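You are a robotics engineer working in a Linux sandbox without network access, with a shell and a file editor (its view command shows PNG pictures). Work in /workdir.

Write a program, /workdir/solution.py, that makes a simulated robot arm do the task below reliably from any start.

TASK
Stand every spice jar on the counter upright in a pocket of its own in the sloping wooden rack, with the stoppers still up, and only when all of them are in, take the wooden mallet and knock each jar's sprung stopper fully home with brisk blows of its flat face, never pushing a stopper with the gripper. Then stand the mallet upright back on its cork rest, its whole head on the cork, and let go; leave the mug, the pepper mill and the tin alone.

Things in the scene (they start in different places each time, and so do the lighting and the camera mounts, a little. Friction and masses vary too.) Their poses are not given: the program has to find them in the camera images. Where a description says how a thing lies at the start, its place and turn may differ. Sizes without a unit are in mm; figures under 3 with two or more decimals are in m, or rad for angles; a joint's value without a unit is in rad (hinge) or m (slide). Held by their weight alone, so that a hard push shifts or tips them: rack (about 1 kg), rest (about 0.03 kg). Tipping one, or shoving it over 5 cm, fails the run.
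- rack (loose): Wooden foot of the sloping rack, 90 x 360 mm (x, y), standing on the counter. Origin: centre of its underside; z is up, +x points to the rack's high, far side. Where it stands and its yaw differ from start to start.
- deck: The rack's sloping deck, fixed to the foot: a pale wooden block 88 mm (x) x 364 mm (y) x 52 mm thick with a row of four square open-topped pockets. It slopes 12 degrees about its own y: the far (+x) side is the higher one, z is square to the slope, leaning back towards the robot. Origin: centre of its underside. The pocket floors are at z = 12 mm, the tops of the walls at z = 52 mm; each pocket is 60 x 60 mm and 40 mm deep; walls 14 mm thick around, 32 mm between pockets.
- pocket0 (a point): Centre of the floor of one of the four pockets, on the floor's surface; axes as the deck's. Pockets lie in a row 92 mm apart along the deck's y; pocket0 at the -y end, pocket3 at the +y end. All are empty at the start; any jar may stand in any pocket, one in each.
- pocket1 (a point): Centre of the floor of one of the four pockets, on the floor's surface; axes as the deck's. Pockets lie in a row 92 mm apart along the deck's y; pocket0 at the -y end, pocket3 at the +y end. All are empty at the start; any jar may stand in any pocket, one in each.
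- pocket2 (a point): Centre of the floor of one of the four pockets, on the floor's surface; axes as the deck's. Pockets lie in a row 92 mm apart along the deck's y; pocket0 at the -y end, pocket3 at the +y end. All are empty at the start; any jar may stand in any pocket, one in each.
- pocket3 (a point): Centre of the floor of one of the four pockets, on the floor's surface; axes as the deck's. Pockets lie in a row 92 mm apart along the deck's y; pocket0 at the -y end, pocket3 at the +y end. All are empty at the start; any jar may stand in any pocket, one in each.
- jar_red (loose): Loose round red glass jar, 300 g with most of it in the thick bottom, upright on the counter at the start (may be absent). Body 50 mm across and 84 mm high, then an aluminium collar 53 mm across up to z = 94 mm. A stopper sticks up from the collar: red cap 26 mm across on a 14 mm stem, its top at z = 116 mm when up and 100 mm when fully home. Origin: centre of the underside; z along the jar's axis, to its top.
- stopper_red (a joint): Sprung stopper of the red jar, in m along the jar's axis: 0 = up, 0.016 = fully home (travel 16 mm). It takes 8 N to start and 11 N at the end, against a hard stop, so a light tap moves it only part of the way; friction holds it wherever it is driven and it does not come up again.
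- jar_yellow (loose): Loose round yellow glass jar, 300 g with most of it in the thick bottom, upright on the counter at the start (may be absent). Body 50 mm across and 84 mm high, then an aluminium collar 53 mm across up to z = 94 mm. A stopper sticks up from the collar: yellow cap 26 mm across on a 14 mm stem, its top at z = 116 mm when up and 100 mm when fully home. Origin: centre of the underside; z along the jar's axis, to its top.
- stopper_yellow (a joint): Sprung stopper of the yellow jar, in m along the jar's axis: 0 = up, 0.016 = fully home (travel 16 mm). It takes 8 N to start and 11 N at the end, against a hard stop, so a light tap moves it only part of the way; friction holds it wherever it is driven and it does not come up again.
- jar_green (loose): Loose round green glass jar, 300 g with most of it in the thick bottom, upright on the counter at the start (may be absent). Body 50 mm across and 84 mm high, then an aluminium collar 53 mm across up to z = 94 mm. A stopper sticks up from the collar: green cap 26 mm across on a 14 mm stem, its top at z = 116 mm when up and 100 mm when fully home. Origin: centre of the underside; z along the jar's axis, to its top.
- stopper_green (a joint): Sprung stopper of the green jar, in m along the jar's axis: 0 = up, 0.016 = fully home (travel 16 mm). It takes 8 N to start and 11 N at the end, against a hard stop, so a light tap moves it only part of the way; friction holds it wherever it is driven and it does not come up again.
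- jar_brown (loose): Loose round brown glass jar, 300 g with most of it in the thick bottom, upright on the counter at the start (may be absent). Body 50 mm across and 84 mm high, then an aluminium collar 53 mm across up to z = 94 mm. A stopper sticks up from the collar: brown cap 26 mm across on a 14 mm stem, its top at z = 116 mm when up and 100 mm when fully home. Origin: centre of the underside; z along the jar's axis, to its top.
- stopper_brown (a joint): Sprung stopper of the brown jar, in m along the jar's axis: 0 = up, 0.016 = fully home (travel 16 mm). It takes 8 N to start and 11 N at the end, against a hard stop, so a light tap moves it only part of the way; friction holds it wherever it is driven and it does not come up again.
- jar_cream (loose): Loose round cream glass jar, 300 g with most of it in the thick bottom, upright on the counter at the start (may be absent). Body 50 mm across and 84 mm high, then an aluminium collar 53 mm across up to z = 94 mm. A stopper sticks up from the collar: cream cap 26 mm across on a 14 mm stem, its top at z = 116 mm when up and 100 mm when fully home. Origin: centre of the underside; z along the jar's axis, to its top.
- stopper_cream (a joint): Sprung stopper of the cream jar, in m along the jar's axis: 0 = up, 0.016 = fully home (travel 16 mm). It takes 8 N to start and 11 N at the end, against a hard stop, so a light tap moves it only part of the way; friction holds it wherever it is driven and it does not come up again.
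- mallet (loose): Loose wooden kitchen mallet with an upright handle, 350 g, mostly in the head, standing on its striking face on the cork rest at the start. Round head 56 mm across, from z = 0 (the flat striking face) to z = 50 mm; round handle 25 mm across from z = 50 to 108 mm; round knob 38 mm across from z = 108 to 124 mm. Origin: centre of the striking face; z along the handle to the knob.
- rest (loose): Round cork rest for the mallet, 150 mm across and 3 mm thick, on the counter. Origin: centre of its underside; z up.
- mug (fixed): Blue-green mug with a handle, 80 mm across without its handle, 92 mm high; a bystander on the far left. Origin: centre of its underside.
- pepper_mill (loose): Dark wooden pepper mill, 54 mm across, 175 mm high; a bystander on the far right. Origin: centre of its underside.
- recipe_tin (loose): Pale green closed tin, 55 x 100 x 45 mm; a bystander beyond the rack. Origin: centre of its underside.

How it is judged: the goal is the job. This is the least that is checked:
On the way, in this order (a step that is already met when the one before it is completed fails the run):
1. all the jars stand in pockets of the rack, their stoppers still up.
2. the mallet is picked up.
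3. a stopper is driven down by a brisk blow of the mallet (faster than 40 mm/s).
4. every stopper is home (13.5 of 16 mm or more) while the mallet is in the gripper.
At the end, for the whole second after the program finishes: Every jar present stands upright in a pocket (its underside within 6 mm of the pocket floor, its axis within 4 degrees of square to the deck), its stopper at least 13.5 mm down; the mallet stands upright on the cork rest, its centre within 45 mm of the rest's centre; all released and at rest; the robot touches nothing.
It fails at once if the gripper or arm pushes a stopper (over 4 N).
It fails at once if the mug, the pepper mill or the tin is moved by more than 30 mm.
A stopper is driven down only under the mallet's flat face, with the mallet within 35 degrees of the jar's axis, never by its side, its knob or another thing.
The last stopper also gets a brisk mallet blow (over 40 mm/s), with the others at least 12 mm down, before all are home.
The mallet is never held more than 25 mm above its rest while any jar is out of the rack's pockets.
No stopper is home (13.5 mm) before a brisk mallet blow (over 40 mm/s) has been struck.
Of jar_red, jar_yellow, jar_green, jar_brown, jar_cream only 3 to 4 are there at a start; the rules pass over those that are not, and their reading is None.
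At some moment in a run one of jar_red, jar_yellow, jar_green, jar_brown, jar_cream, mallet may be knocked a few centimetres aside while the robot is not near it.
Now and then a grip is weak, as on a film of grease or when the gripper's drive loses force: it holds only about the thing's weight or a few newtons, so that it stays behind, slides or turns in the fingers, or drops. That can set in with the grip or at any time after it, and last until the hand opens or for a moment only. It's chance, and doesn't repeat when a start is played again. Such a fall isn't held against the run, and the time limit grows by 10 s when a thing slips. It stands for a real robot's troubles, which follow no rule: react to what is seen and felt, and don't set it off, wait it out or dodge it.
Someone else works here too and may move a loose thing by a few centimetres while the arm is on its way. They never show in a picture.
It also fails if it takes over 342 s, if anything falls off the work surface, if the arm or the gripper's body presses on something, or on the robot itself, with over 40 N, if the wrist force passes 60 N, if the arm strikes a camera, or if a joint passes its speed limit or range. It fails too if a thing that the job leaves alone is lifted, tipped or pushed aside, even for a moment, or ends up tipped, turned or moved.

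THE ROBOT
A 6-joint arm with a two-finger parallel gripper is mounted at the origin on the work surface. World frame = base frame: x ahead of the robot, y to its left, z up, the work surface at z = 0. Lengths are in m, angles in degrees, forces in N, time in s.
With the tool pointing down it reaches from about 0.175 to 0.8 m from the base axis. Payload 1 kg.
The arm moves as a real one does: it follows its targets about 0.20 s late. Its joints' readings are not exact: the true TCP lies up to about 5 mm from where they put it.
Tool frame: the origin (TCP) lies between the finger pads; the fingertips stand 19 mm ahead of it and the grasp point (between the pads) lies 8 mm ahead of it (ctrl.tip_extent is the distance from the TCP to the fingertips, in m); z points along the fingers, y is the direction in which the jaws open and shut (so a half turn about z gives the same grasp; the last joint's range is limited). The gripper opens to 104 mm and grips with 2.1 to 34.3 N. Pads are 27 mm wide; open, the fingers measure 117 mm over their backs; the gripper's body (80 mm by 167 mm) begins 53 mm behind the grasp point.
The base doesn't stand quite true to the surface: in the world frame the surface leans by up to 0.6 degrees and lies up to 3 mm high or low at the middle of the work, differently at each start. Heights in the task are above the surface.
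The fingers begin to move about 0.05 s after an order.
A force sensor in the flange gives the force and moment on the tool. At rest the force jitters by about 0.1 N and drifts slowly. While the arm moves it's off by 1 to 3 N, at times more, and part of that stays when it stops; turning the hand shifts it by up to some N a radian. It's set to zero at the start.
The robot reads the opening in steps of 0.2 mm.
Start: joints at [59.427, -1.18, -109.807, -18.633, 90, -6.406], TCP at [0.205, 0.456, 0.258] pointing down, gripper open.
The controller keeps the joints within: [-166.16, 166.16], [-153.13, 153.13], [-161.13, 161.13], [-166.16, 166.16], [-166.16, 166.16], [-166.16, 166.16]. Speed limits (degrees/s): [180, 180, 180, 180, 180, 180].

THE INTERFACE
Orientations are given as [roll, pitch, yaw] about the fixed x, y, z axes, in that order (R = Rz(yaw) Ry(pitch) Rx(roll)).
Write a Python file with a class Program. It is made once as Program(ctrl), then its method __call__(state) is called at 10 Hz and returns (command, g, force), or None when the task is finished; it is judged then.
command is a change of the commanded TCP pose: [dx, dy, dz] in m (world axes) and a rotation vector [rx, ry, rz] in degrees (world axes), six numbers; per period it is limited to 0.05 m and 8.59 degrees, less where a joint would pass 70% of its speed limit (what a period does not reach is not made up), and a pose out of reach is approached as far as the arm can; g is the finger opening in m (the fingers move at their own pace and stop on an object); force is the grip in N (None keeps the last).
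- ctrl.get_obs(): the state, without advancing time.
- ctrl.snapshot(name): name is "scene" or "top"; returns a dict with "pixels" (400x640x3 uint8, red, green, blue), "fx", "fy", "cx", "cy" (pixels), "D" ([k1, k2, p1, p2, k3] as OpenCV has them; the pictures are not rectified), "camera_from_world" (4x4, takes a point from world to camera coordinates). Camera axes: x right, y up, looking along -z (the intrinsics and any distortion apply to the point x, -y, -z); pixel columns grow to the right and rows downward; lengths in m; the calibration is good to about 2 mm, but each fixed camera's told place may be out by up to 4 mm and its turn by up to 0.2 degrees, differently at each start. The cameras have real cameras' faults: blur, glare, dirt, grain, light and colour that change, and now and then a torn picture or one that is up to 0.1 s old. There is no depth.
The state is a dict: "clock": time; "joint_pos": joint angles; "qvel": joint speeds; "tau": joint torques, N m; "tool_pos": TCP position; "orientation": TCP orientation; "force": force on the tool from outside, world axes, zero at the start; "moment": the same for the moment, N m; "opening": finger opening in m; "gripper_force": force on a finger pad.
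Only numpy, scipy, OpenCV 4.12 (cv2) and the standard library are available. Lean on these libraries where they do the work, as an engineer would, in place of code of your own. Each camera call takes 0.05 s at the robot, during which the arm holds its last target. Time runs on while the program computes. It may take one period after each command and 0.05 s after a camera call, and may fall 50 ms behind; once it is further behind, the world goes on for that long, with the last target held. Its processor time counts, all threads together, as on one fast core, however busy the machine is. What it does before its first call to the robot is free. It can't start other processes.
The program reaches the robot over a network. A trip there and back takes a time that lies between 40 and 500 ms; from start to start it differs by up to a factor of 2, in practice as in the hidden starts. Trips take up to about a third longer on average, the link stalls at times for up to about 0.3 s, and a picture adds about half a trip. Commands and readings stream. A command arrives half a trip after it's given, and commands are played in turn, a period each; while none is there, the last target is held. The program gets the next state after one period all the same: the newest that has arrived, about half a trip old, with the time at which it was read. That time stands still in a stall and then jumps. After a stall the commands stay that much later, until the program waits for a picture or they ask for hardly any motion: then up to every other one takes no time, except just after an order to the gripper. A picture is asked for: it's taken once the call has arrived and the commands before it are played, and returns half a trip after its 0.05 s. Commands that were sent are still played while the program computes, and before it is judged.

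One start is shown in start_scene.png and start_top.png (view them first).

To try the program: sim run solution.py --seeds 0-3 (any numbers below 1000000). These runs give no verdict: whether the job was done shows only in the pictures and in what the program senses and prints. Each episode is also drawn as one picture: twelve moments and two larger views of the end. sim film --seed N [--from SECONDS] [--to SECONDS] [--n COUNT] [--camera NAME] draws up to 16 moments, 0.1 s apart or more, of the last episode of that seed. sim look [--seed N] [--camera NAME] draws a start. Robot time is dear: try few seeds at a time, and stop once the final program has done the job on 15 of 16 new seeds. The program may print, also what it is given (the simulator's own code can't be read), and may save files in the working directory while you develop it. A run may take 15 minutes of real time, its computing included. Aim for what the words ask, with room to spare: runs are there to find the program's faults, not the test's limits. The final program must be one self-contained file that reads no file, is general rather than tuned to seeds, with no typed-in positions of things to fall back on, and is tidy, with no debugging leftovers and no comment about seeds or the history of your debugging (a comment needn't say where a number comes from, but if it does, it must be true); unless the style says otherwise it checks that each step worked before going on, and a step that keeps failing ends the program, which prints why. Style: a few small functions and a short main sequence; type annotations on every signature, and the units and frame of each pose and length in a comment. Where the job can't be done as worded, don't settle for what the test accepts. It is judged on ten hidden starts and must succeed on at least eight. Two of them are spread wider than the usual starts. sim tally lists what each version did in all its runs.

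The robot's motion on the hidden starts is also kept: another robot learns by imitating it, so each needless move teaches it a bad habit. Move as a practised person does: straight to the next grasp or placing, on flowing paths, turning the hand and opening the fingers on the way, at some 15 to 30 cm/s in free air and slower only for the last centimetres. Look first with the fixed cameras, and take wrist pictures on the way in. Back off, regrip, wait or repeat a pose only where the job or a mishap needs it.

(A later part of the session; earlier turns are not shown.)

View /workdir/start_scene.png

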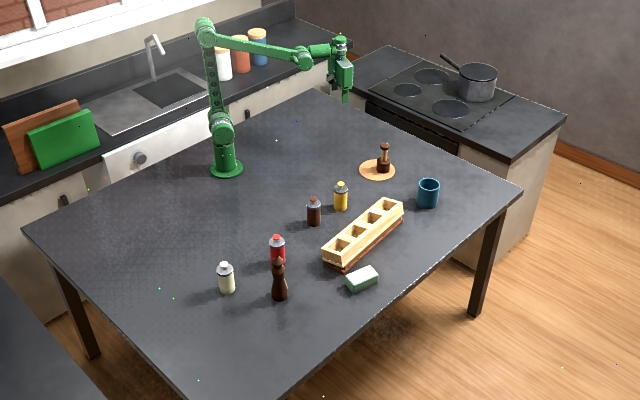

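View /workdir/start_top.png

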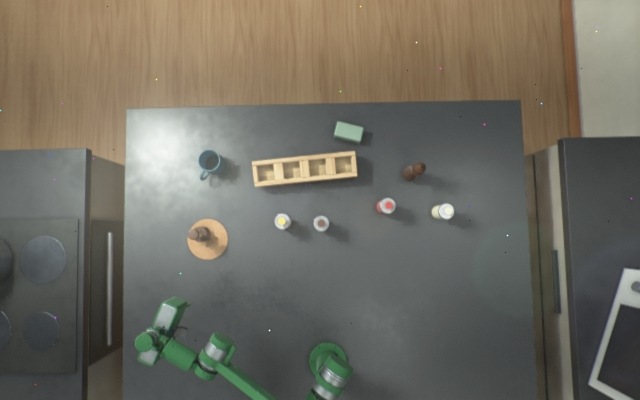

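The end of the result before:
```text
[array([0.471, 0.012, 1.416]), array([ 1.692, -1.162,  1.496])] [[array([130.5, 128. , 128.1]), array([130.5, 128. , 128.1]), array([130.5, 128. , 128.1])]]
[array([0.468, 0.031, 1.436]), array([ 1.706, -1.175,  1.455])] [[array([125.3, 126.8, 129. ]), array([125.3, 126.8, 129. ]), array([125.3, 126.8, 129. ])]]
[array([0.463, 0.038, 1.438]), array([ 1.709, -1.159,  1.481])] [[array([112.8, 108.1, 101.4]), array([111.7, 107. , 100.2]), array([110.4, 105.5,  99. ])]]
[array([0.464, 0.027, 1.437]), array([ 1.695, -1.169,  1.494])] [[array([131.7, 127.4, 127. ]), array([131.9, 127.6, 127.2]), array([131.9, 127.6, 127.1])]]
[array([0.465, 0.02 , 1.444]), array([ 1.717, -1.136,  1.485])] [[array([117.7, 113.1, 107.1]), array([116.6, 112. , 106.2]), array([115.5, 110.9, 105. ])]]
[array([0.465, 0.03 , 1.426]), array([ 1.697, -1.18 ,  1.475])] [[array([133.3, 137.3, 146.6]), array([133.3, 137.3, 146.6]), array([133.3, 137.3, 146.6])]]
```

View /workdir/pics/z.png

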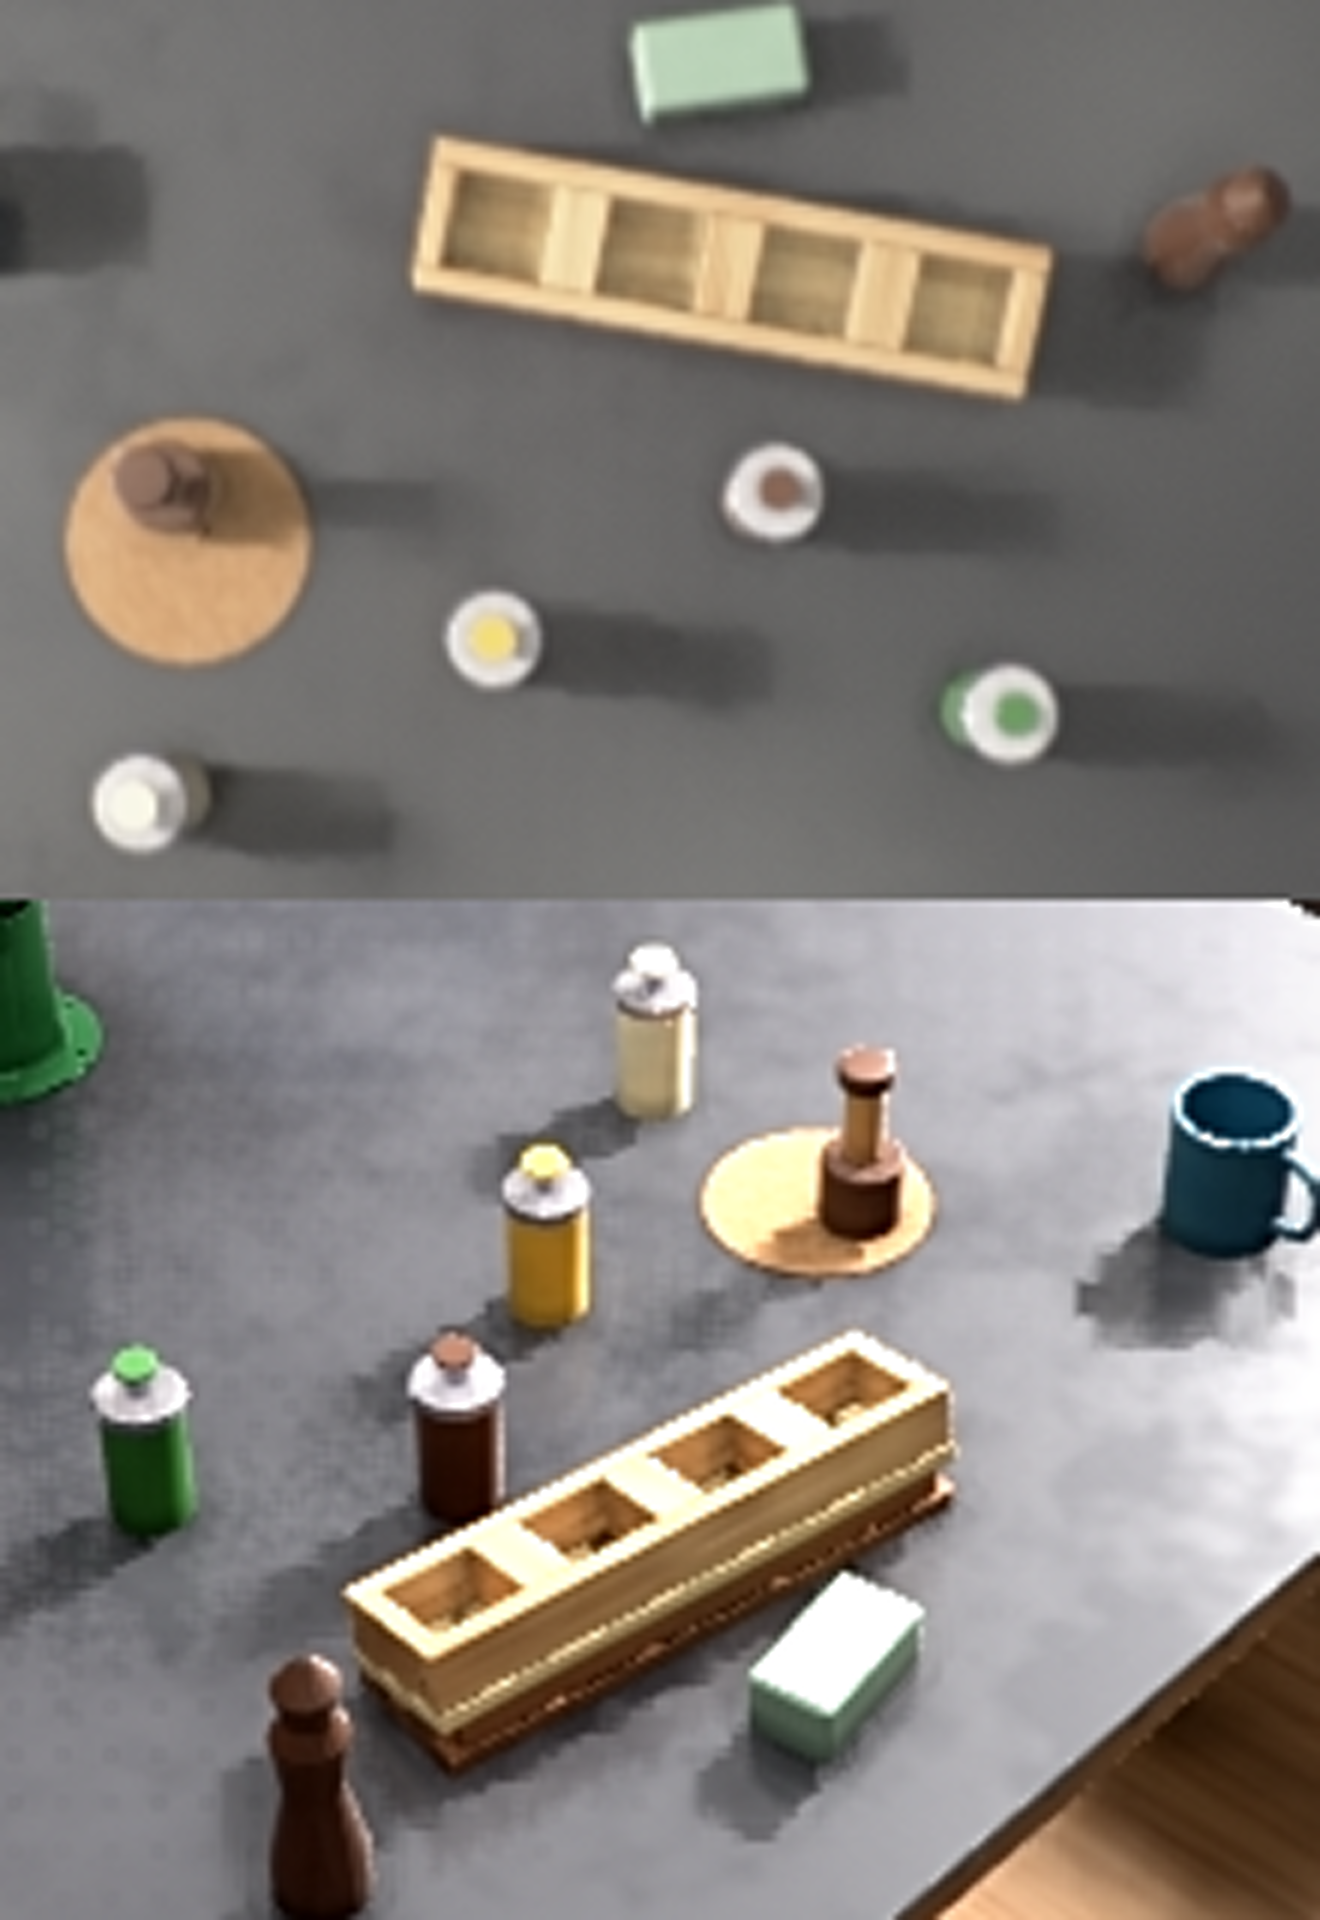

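```bash
cd /workdir; cat > vis.py <<'E'
import cv2, numpy as np
from scipy.spatial.transform import Rotation
cv2.setNumThreads(1)
UP=np.array([0,0,1.])
SLOPE=np.radians(12)
JAR=((.025,0,.084),(.0265,.084,.094),(.013,.110,.116))
MALLET=((.028,0,.05),(.0125,.05,.108),(.019,.108,.124))
REST=((.075,0,.003),)
MUG=((.04,0,.092),)
MILL=((.027,0,.04),(.019,.04,.11),(.022,.11,.13),(.02,.14,.165))
def unit(v): return v/np.maximum(np.linalg.norm(v,axis=-1,keepdims=True),1e-12)
class View:
    def __init__(s,shot,shift=(0,0)):
        s.K=np.array([[shot['fx'],0,shot['cx']+shift[0]],[0,shot['fy'],shot['cy']+shift[1]],[0,0,1]])
        s.D=np.asarray(shot['D'],float)
        T=np.diag([1,-1,-1,1.])@shot['camera_from_world']
        s.R,s.t=T[:3,:3],T[:3,3]; s.eye=-s.R.T@s.t
        s.rgb=cv2.GaussianBlur(shot['pixels'].astype('f4'),(0,0),.7)
        gx=cv2.Sobel(s.rgb,-1,1,0,scale=1/8);gy=cv2.Sobel(s.rgb,-1,0,1,scale=1/8)
        one=np.ones((1,3),'f4')
        xx,yy,xy=(cv2.transform(a*b,one) for a,b in((gx,gx),(gy,gy),(gx,gy)))
        e=xx+yy; noise=np.median(e[::4,::4])*4+12
        s.coarse=cv2.merge([(xx-yy)/(e+noise),2*xy/(e+noise)])
        w=(e+noise)**-.65*noise**-.35
        s.fine=cv2.merge([(xx-yy)*w,2*xy*w])
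    def project(s,p):
        c=p@s.R.T+s.t; x=c[...,:2]/c[...,2:]
        r=(x*x).sum(-1,keepdims=True);k1,k2,p1,p2,k3=s.D; pp=np.array([p2,p1])
        x=x*(1+r*(k1+r*(k2+r*k3))+2*(x@pp)[...,None])+r*pp
        return x*s.K.diagonal()[:2]+s.K[:2,2]
    def ray(s,uv):
        x=cv2.undistortPoints(np.asarray(uv,float).reshape(-1,1,2),s.K,s.D)[:,0]
        return np.c_[x,np.ones(len(x))]@s.R
    def onplane(s,uv,z):
        r=s.ray(uv); return s.eye+r*((z-s.eye[2])/r[:,2:])
def seg(a,b,step=.005):
    a,b=np.array(a,float),np.array(b,float);n=max(2,int(np.linalg.norm(b-a)/step))
    t=(np.arange(n)[:,None]+.5)/n
    return np.c_[a+t*(b-a),np.tile(unit(b-a),(n,1))]
def stack(shape,base,eye,axis=UP):
    view=unit(eye-base); side=unit(np.cross(axis,view)); front=np.cross(side,axis)
    out=[]
    for r,z0,z1 in shape:
        a=np.linspace(0,2*np.pi,int(2*np.pi*r/.005),endpoint=False)[:,None]
        rad=np.cos(a)*front+np.sin(a)*side; ring=np.c_[base+r*rad,np.cross(axis,rad)]
        near=np.cos(a[:,0])>0
        e=[ring+np.r_[z1*axis,0,0,0]]
        if (z1-z0)*(view@front)>.005:
            e.append(ring[near]+np.r_[z0*axis,0,0,0])
            e+=[seg(base+z0*axis+k*r*side,base+z1*axis+k*r*side,.005/(view@front)) for k in(-1,1)]
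        e=np.vstack(e)
        out=[o[~hidden(o[:,:3],(r,z0,z1),base,axis,eye)] for o in out]+[e]
    return np.vstack(out)
def hidden(p,cyl,base,axis,eye):
    r,z0,z1=cyl; d=unit(eye-p); q=p-base; h=q@axis; dh=d@axis
    qr=q-h[:,None]*axis; dr=d-dh[:,None]*axis
    t=np.clip(-(qr*dr).sum(1)/((dr*dr).sum(1)+1e-9),np.maximum((z0-h)/dh,0),np.maximum((z1-h)/dh,0))
    return (np.linalg.norm(qr+t[:,None]*dr,axis=1)<r+.001)&(h<z1)
def deckR(yaw): return Rotation.from_euler('yz',[-SLOPE,yaw]).as_matrix()
def rack_edges(c,yaw):
    e=[]
    for y,hx,hy in[(0,.044,.182)]+[((i-1.5)*.092,.03,.03) for i in range(4)]:
        k=[(-hx,y-hy,0),(hx,y-hy,0),(hx,y+hy,0),(-hx,y+hy,0)]
        e+=[seg(k[i-1],k[i],.008) for i in range(4)]
    e=np.vstack(e);R=deckR(yaw)
    return np.c_[e[:,:3]@R.T+c,e[:,3:]@R.T]
def score(v,edges,moves,fine=False):
    p=edges[:,:3];uv=v.project(p);t=unit(v.project(p+.001*edges[:,3:])-uv)
    w=np.c_[t[:,1]**2-t[:,0]**2,-2*t[:,0]*t[:,1]].astype('f4')
    c=p.mean(0);d=(v.project(c+moves)-v.project(c)).astype('f4')
    m=d[:,None]+uv.astype('f4')
    f=cv2.remap(v.fine if fine else v.coarse,m,None,cv2.INTER_CUBIC if fine else cv2.INTER_LINEAR)
    return f.reshape(len(moves),-1)@w.ravel()/len(p)
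def grid(r,step):
    a=np.arange(-round(r/step),round(r/step)+1)*step
    x,y=np.meshgrid(a,a);return np.c_[x.ravel(),y.ravel(),0*x.ravel()]
def fit(views,model,at,r):
    for rad,step,fine in((r,.003,False),(.004,.001,True),(.001,.00025,True)):
        g=grid(rad,step);E=[model(at,v.eye) for v in views]
        s=sum(score(v,e,g,fine) for v,e in zip(views,E));at=at+g[s.argmax()]
    return at,[float(score(v,model(at,v.eye),np.zeros((1,3)))[0]) for v in views]
def sweep(v,edges):
    "score for every whole pixel shift"
    p=edges[:,:3];uv=v.project(p);t=unit(v.project(p+.001*edges[:,3:])-uv)
    w=np.c_[t[:,1]**2-t[:,0]**2,-2*t[:,0]*t[:,1]]/len(p)
    o=np.round(uv-v.project(p.mean(0))).astype(int);h=np.abs(o).max(0)
    k=np.zeros((2*h[1]+1,2*h[0]+1,2),'f4');np.add.at(k,(o[:,1]+h[1],o[:,0]+h[0]),w)
    return sum(cv2.filter2D(v.coarse[...,i],-1,k[...,i],borderType=cv2.BORDER_CONSTANT) for i in(0,1))
def peaks(v,S,z,n):
    ys,xs=np.nonzero((S==cv2.dilate(S,np.ones((9,9),'u1')))&(S>.1))
    P=v.onplane(np.c_[xs,ys],z);s=S[ys,xs]
    ok=(P[:,0]>.1)&(P[:,0]<.8)&(abs(P[:,1])<.65)
    i=np.argsort(-s[ok])[:n];return P[ok][i],s[ok][i]
def find_rack(top,z):
    best=(-1,)
    for yaw in np.radians(np.arange(-30,31,2.5)):
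        P,s=peaks(top,sweep(top,rack_edges(np.array([.55,0,z]),yaw)),z,1)
        if len(s) and s[0]>best[0]: best=(s[0],P[0],yaw)
    return fit_rack(top,best[1],best[2])
def fit_rack(v,c,yaw,r=.006):
    for span,n,rad,step,fine in((2,5,r,.003,False),(1,7,.003,.001,True),(.25,5,.001,.00033,True)):
        g=grid(rad,step);ys=yaw+np.radians(np.linspace(-span,span,n))
        S=np.array([score(v,rack_edges(c,y),g,fine) for y in ys]);i,j=np.unravel_index(S.argmax(),S.shape)
        c,yaw=c+g[j],ys[i]
    return c,yaw,score(v,rack_edges(c,yaw),np.zeros((1,3)))[0]
def draw(im,v,e,k,col=(0,255,0)):
    for p in v.project(e[:,:3]): cv2.circle(im,tuple(np.round((p+.5)*k-.5).astype(int)),1,col,-1)
E
cat > t1.py <<'E'
from vis import *
import pickle,time
np.set_printoptions(precision=4,suppress=True,linewidth=200)
Z=[]
for s in range(20):
    d=pickle.load(open(f'data/s{s}.pkl','rb'));t0=time.time()
    top,sc=View(d['top'][0]),View(d['scene'][0]);t1=time.time()
    c,yaw,q=find_rack(top,.075);t2=time.time()
    c2,yaw2,q2=fit_rack(sc,c,yaw,.03)
    def tri(a,b):
        r1,r2=unit(a-top.eye),unit(b-sc.eye);t=np.linalg.lstsq(np.c_[r1,-r2],sc.eye-top.eye,rcond=None)[0]
        return top.eye+t[0]*r1,sc.eye+t[1]*r2
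    a,b=tri(c,c2)
    print(s,c,np.degrees([yaw,yaw2]),round(q,2),round(q2,2),(c2-c)[:2]*1e3,'z',a[2].round(4),round(t1-t0,3),round(t2-t1,3))
    z=[a[2]]
    e=stack(((.0265,0,.094),(.013,.11,.116)),np.array([top.eye[0],top.eye[1]+1e-4,0]),top.eye)[:33]
    P,sv=peaks(top,sweep(top,e),.094,10)
    for p,x in zip(P,sv):
        p[2]=0;m=lambda at,eye:stack(JAR,at,eye)
        a,qa=fit([top],m,p,.006);b,qb=fit([sc],m,a+c2-c,.006)
        if qa[0]+qb[0]>.5:print('    ',a[:2],round(x,2),np.round(qa+qb,2),(b-a-c2+c)[:2]*1e3)
        if qa[0]+qb[0]>.9: z.append(tri(a+.07*UP,b+.07*UP)[0][2]-.07)
    Z.append(z[0]-np.mean(z[1:]))
print(np.array(Z),np.mean(Z))
E
python3 t1.py
```

```text
0 [ 0.6711 -0.0703  0.075 ] [-11.3333 -10.7917] 0.91 0.84 [-15.67  10.  ] z 0.0902 0.016 0.595
     [ 0.4946 -0.4205] 0.97 [0.84 0.64] [ 0.5  -3.75]
     [0.5561 0.0508] 0.96 [0.94 0.64] [-3.25  3.5 ]
     [ 0.5615 -0.1234] 0.94 [0.92 0.47] [-1.    0.75]
     [ 0.4608 -0.1158] 0.93 [0.77 0.58] [-0.25 -0.5 ]
     [0.6887 0.4097] 0.82 [0.46 0.33] [3.  6.5]
     [0.4932 0.4434] 0.67 [0.48 0.06] [ 3.75 -3.25]
     [ 0.6663 -0.1134] 0.61 [0.42 0.18] [ 11. -11.]
     [ 0.6492 -0.2031] 0.61 [0.49 0.19] [  2.25 -11.  ]
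     [0.4985 0.4191] 0.58 [0.58 0.05] [-11.    -2.25]
1 [ 0.6609 -0.0068  0.075 ] [10.3333 10.4167] 0.93 0.58 [ 0.99 -7.34] z 0.0707 0.012 0.563
     [ 0.551  -0.0296] 0.97 [0.93 0.6 ] [4.25 0.75]
     [0.3756 0.2117] 0.96 [0.84 0.61] [2.5 3. ]
     [ 0.3299 -0.3925] 0.94 [0.87 0.74] [2.25 2.25]
     [ 0.4062 -0.3368] 0.87 [0.82 0.73] [2.75 1.5 ]
     [0.7132 0.3727] 0.77 [0.42 0.23] [ 2.75 -2.  ]
     [0.5293 0.4092] 0.73 [0.43 0.12] [  7.75 -10.25]
     [0.6353 0.1241] 0.63 [0.44 0.12] [11.  -8.5]
     [0.6503 0.0443] 0.62 [0.48 0.22] [11. 11.]
     [ 0.6679 -0.0488] 0.62 [0.49 0.22] [11. 11.]
2 [0.6314 0.0103 0.075 ] [-9.4583 -8.6667] 0.91 0.88 [-7.67  6.33] z 0.0831 0.008 0.555
     [ 0.4708 -0.2258] 0.95 [0.88 0.64] [ 3.75 -0.5 ]
     [0.4763 0.0545] 0.95 [0.87 0.59] [0.25 1.  ]
     [0.4429 0.1337] 0.93 [0.92 0.47] [1.75 1.  ]
     [ 0.4488 -0.1153] 0.87 [0.86 0.71] [ 3.  -1.5]
     [0.6796 0.3574] 0.73 [0.45 0.33] [0.   0.25]
     [0.4968 0.3288] 0.69 [0.48 0.23] [6.75 2.75]
     [ 0.6239 -0.1262] 0.58 [0.34 0.22] [ 1.   -9.75]
     [0.4927 0.2918] 0.54 [0.43 0.1 ] [-9.5  6. ]
3 [0.681  0.0286 0.075 ] [1.7083 2.0417] 0.94 0.88 [ 0.67 -2.  ] z 0.0736 0.008 0.545
     [0.5118 0.1255] 0.97 [0.91 0.6 ] [ 2.5 -2.5]
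     [ 0.5736 -0.1425] 0.95 [0.9  0.66] [ 1.  -0.5]
     [ 0.4689 -0.2502] 0.94 [0.88 0.71] [4.25 0.25]
     [ 0.4553 -0.1237] 0.93 [0.84 0.62] [ 4.75 -2.25]
     [0.7181 0.39  ] 0.8 [0.49 0.34] [9.25 2.5 ]
     [ 0.6743 -0.1073] 0.63 [ 0.56 -0.02] [ 11. -11.]
     [0.6858 0.0758] 0.61 [0.35 0.27] [10.75 -5.  ]
     [ 0.6874 -0.0159] 0.6 [0.37 0.26] [11. -9.]
     [ 0.6898 -0.1069] 0.59 [0.44 0.27] [10.75  1.25]
4 [ 0.6824 -0.067   0.075 ] [-9.7917 -9.5833] 0.92 0.9 [-7.33  6.67] z 0.0831 0.007 0.554
     [ 0.4248 -0.2285] 0.97 [0.93 0.69] [-2.25  1.25]
     [0.4637 0.0658] 0.96 [0.9  0.65] [-1.75  2.25]
     [ 0.5505 -0.0951] 0.94 [0.91 0.75] [-1.25  1.5 ]
     [0.367  0.2667] 0.94 [0.78 0.57] [-3.25  1.75]
     [0.7181 0.4163] 0.81 [0.4  0.38] [ 3.25 -0.  ]
     [ 0.6956 -0.0185] 0.63 [0.37 0.13] [ 11. -11.]
     [0.7099 0.068 ] 0.62 [0.41 0.19] [ -2. -11.]
     [ 0.6628 -0.2   ] 0.62 [0.43 0.23] [  2. -11.]
     [0.5483 0.2541] 0.6 [0.45 0.15] [8.25 2.75]
5 [0.5305 0.093  0.075 ] [-5.    -4.125] 0.89 0.53 [-6.67 -3.34] z 0.0775 0.007 0.555
     [0.4363 0.2442] 0.97 [0.78 0.32] [1.75 1.5 ]
     [0.4246 0.1224] 0.97 [0.93 0.36] [ 3.75 -1.  ]
     [ 0.4682 -0.1562] 0.97 [0.94 0.6 ] [ 6.   -0.75]
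     [ 0.4273 -0.2568] 0.93 [0.88 0.66] [ 6.5  -1.25]
     [0.481  0.3512] 0.71 [0.39 0.22] [ 8.5 11. ]
     [0.6416 0.3693] 0.71 [0.46 0.34] [11.  1.]
     [0.5272 0.0397] 0.57 [0.45 0.11] [ 7.25 -9.  ]
     [ 0.5307 -0.0435] 0.55 [0.39 0.18] [9.  6.5]
6 [ 0.5453 -0.0286  0.075 ] [-2.7083 -2.7083] 0.9 0.81 [-1.  3.] z 0.0774 0.008 0.564
     [ 0.4426 -0.0353] 0.96 [0.94 0.53] [-1.5  1.5]
     [ 0.5151 -0.3011] 0.95 [0.88 0.76] [-0.75  1.25]
     [ 0.4246 -0.1558] 0.92 [0.87 0.53] [-1.25  2.75]
     [0.7226 0.3443] 0.65 [0.3  0.45] [ 3.   -4.25]
7 [ 0.5937 -0.0399  0.075 ] [-6.2083 -5.875 ] 0.91 0.9 [-4.    7.67] z 0.0814 0.007 0.589
     [0.453  0.0372] 0.97 [0.89 0.64] [1.75 0.5 ]
     [0.4688 0.1998] 0.97 [0.83 0.64] [-1.5   2.25]
     [ 0.4629 -0.1695] 0.95 [0.93 0.58] [-2.  1.]
     [0.6723 0.3785] 0.86 [0.51 0.37] [7.75 6.25]
     [0.3861 0.3407] 0.69 [0.58 0.12] [ 2. 11.]
     [ 0.5807 -0.1745] 0.65 [0.46 0.19] [  7. -11.]
     [0.3846 0.3628] 0.64 [0.51 0.11] [ 6. 11.]
     [0.624  0.1091] 0.54 [0.36 0.14] [  2.25 -10.75]
8 [0.6343 0.1053 0.075 ] [6.5   6.375] 0.94 0.84 [10.67 -6.33] z 0.0649 0.008 0.58
     [ 0.4756 -0.0059] 0.97 [0.95 0.71] [-0.25  1.25]
     [ 0.3684 -0.2254] 0.96 [0.89 0.71] [1.   3.25]
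     [ 0.4753 -0.4474] 0.92 [0.87 0.77] [-1.25  4.75]
     [ 0.4003 -0.144 ] 0.88 [0.76 0.61] [2.   2.75]
     [0.6787 0.3581] 0.8 [0.48 0.41] [-1. -8.]
     [ 0.6537 -0.0289] 0.62 [0.43 0.27] [8.75 2.5 ]
     [0.4948 0.4088] 0.57 [0.48 0.19] [8.75 0.  ]
     [ 0.6482 -0.0285] 0.57 [0.51 0.24] [11.    1.75]
     [0.495  0.4011] 0.54 [0.42 0.19] [8.75 7.5 ]
9 [0.6543 0.0117 0.075 ] [6.3333 6.3333] 0.76 0.75 [-8.67  4.67] z 0.0829 0.01 0.566
     [ 0.368  -0.4125] 0.92 [0.71 0.69] [-0.75  1.25]
     [0.5241 0.0692] 0.91 [0.86 0.61] [2.  1.5]
     [ 0.4936 -0.1816] 0.74 [0.6  0.67] [ 0.5 -0.5]
     [0.6863 0.4274] 0.59 [0.33 0.38] [11.  5.]
     [0.4865 0.41  ] 0.56 [0.32 0.19] [ 7.75 11.  ]
     [ 0.6746 -0.1221] 0.44 [0.31 0.27] [7.75 0.75]
10 [ 0.6731 -0.0254  0.075 ] [-8.2917 -7.9583] 0.91 0.89 [3.67 4.67] z 0.0752 0.007 0.547
     [0.4587 0.1194] 0.97 [0.91 0.55] [0.25 0.75]
     [0.5402 0.0205] 0.96 [0.93 0.71] [-1.25  1.25]
     [ 0.462 -0.394] 0.95 [0.84 0.69] [ 0.75 -1.5 ]
     [0.7128 0.3858] 0.81 [0.43 0.38] [ 0.25 -2.25]
     [0.5802 0.331 ] 0.65 [0.5  0.16] [8.5  2.75]
     [0.5815 0.3053] 0.58 [0.49 0.06] [7.75 2.5 ]
     [0.791 0.022] 0.55 [0.42 0.15] [ 1. 11.]
     [ 0.6532 -0.1598] 0.52 [0.39 0.23] [  6.5 -11. ]
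11 [ 0.5908 -0.0813  0.075 ] [-10.6667 -10.7917] 0.92 0.9 [-0.67 -4.33] z 0.0729 0.01 0.556
     [0.4248 0.0353] 0.97 [0.77 0.58] [ 2.5  -0.75]
     [0.4283 0.2246] 0.97 [0.83 0.61] [ 4.   -2.25]
     [ 0.4966 -0.4343] 0.96 [0.83 0.73] [-0.25  1.25]
     [ 0.3989 -0.3192] 0.95 [0.92 0.71] [1.75 1.5 ]
     [0.6685 0.377 ] 0.72 [0.35 0.36] [ 6.75 -2.25]
     [0.4782 0.3125] 0.55 [0.45 0.2 ] [-11.   4.]
     [ 0.5644 -0.2147] 0.55 [0.45 0.26] [  4.75 -11.  ]
12 [0.6372 0.0626 0.075 ] [-7.5    -7.7083] 0.92 0.74 [ 3.66 -6.67] z 0.0691 0.007 0.557
     [0.5316 0.0254] 0.97 [0.92 0.46] [5.   0.25]
     [0.4774 0.1849] 0.96 [0.83 0.65] [ 7.25 -4.25]
     [ 0.5755 -0.1939] 0.96 [0.83 0.7 ] [2.5 3. ]
     [0.6396 0.3871] 0.86 [0.6  0.32] [  4.25 -11.  ]
     [0.4796 0.3514] 0.68 [0.46 0.23] [-1.25 -3.  ]
     [0.6592 0.1969] 0.61 [0.44 0.11] [ 8.25 -8.  ]
     [0.6475 0.103 ] 0.57 [0.43 0.11] [  3. -11.]
13 [0.5948 0.0296 0.075 ] [-5.5417 -5.2917] 0.89 0.72 [-2. -3.] z 0.0747 0.007 0.536
     [ 0.3606 -0.366 ] 0.95 [0.79 0.73] [1.75 2.25]
     [ 0.4876 -0.0378] 0.95 [0.92 0.47] [0.5 2. ]
     [ 0.3716 -0.2252] 0.91 [0.87 0.66] [3.25 1.5 ]
     [0.742  0.3949] 0.5 [0.21 0.42] [ 8.25 11.  ]
     [0.4808 0.2949] 0.42 [0.34 0.17] [-8.75  6.25]
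14 [0.6662 0.0712 0.075 ] [8.375 8.375] 0.92 0.63 [-3.67  4.  ] z 0.0794 0.007 0.532
     [ 0.5377 -0.012 ] 0.96 [0.94 0.51] [ 0.25 -0.25]
     [0.5742 0.293 ] 0.92 [0.61 0.31] [3. 0.]
     [ 0.4225 -0.3438] 0.87 [0.87 0.61] [-0.    0.75]
     [0.6802 0.3974] 0.76 [0.42 0.32] [11. 11.]
     [ 0.6909 -0.0628] 0.54 [0.37 0.25] [7.5  2.25]
15 [0.6125 0.1697 0.075 ] [-10.3333  -9.6667] 0.92 0.81 [3. 3.] z 0.0743 0.007 0.545
     [ 0.5317 -0.0711] 0.98 [0.93 0.71] [ 2.5  -2.75]
     [ 0.3913 -0.4056] 0.97 [0.86 0.7 ] [ 5.75 -6.5 ]
     [0.44  0.146] 0.96 [0.82 0.62] [ 2.25 -3.25]
     [0.4339 0.3129] 0.76 [0.56 0.21] [ 5.25 -3.  ]
     [0.7052 0.4016] 0.73 [0.38 0.37] [ 8.   -2.25]
     [0.7798 0.0127] 0.55 [0.33 0.18] [11. -1.]
16 [ 0.6896 -0.0496  0.075 ] [-3.625 -3.5  ] 0.88 0.74 [ 2.   11.67] z 0.0797 0.009 0.537
     [ 0.3995 -0.1658] 0.95 [0.9  0.69] [-1.  2.]
     [0.4672 0.1007] 0.95 [0.91 0.64] [ 1. -1.]
     [ 0.3772 -0.2698] 0.93 [0.83 0.73] [-1.  2.]
     [ 0.5597 -0.1133] 0.93 [0.87 0.68] [-0.25 -0.25]
     [0.7392 0.3898] 0.63 [0.4  0.37] [ 5.25 -5.  ]
     [0.4057 0.2643] 0.61 [0.48 0.17] [ 4.5  -3.75]
     [ 0.684  -0.1853] 0.49 [0.36 0.15] [  4.75 -11.  ]
17 [ 0.6751 -0.0039  0.075 ] [-3.1667 -2.625 ] 0.88 0.76 [ 6.33 -7.33] z 0.0671 0.007 0.544
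     [0.407  0.2197] 0.96 [0.74 0.59] [-1.75  2.  ]
     [0.4379 0.0901] 0.96 [0.9  0.68] [-0.5   2.75]
     [ 0.4196 -0.0539] 0.95 [0.86 0.71] [ 1.25 -0.25]
     [0.72 0.39] 0.81 [0.5  0.41] [-0.5   0.75]
     [0.5508 0.3482] 0.66 [0.38 0.12] [2.   3.25]
     [ 0.6543 -0.3356] 0.62 [0.39 0.19] [-4.5 -5.5]
     [ 0.6719 -0.1406] 0.59 [0.41 0.19] [  4.25 -11.  ]
     [0.5514 0.3255] 0.54 [0.47 0.1 ] [10.25 -8.5 ]
18 [0.6411 0.0348 0.075 ] [-9.6667 -9.5417] 0.89 0.86 [5.   3.67] z 0.0735 0.007 0.533
     [ 0.4877 -0.003 ] 0.97 [0.93 0.68] [ 3.25 -0.5 ]
     [0.5568 0.1289] 0.96 [0.8  0.51] [ 2.25 -2.  ]
     [0.4582 0.1664] 0.96 [0.88 0.51] [ 5.5 -3. ]
     [ 0.4237 -0.2935] 0.95 [0.88 0.65] [ 2.75 -1.  ]
     [0.6871 0.3684] 0.8 [0.47 0.42] [11.  0.]
     [ 0.6196 -0.0957] 0.56 [0.42 0.13] [11.    3.25]
     [0.6478 0.0733] 0.53 [0.4  0.16] [  2.5 -11. ]
19 [ 0.6102 -0.0497  0.075 ] [-9.875  -9.6667] 0.88 0.88 [-9.33 -2.  ] z 0.0796 0.007 0.539
     [0.5459 0.1796] 0.96 [0.86 0.51] [-2.25  5.25]
     [ 0.4728 -0.3321] 0.95 [0.86 0.72] [ 0.25 -0.5 ]
     [ 0.4655 -0.1432] 0.95 [0.94 0.72] [-1.25  1.25]
     [0.6598 0.4245] 0.78 [0.43 0.38] [6.25 1.25]
     [0.3748 0.3579] 0.56 [0.39 0.15] [-10.   2.]
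[0.0748 0.0761 0.0762 0.0776 0.0727 0.0783 0.073  0.0739 0.0724 0.0753 0.0743 0.0764 0.0794 0.0753 0.0756 0.0785 0.073  0.0741 0.0775 0.0739] 0.07542705384883526
```

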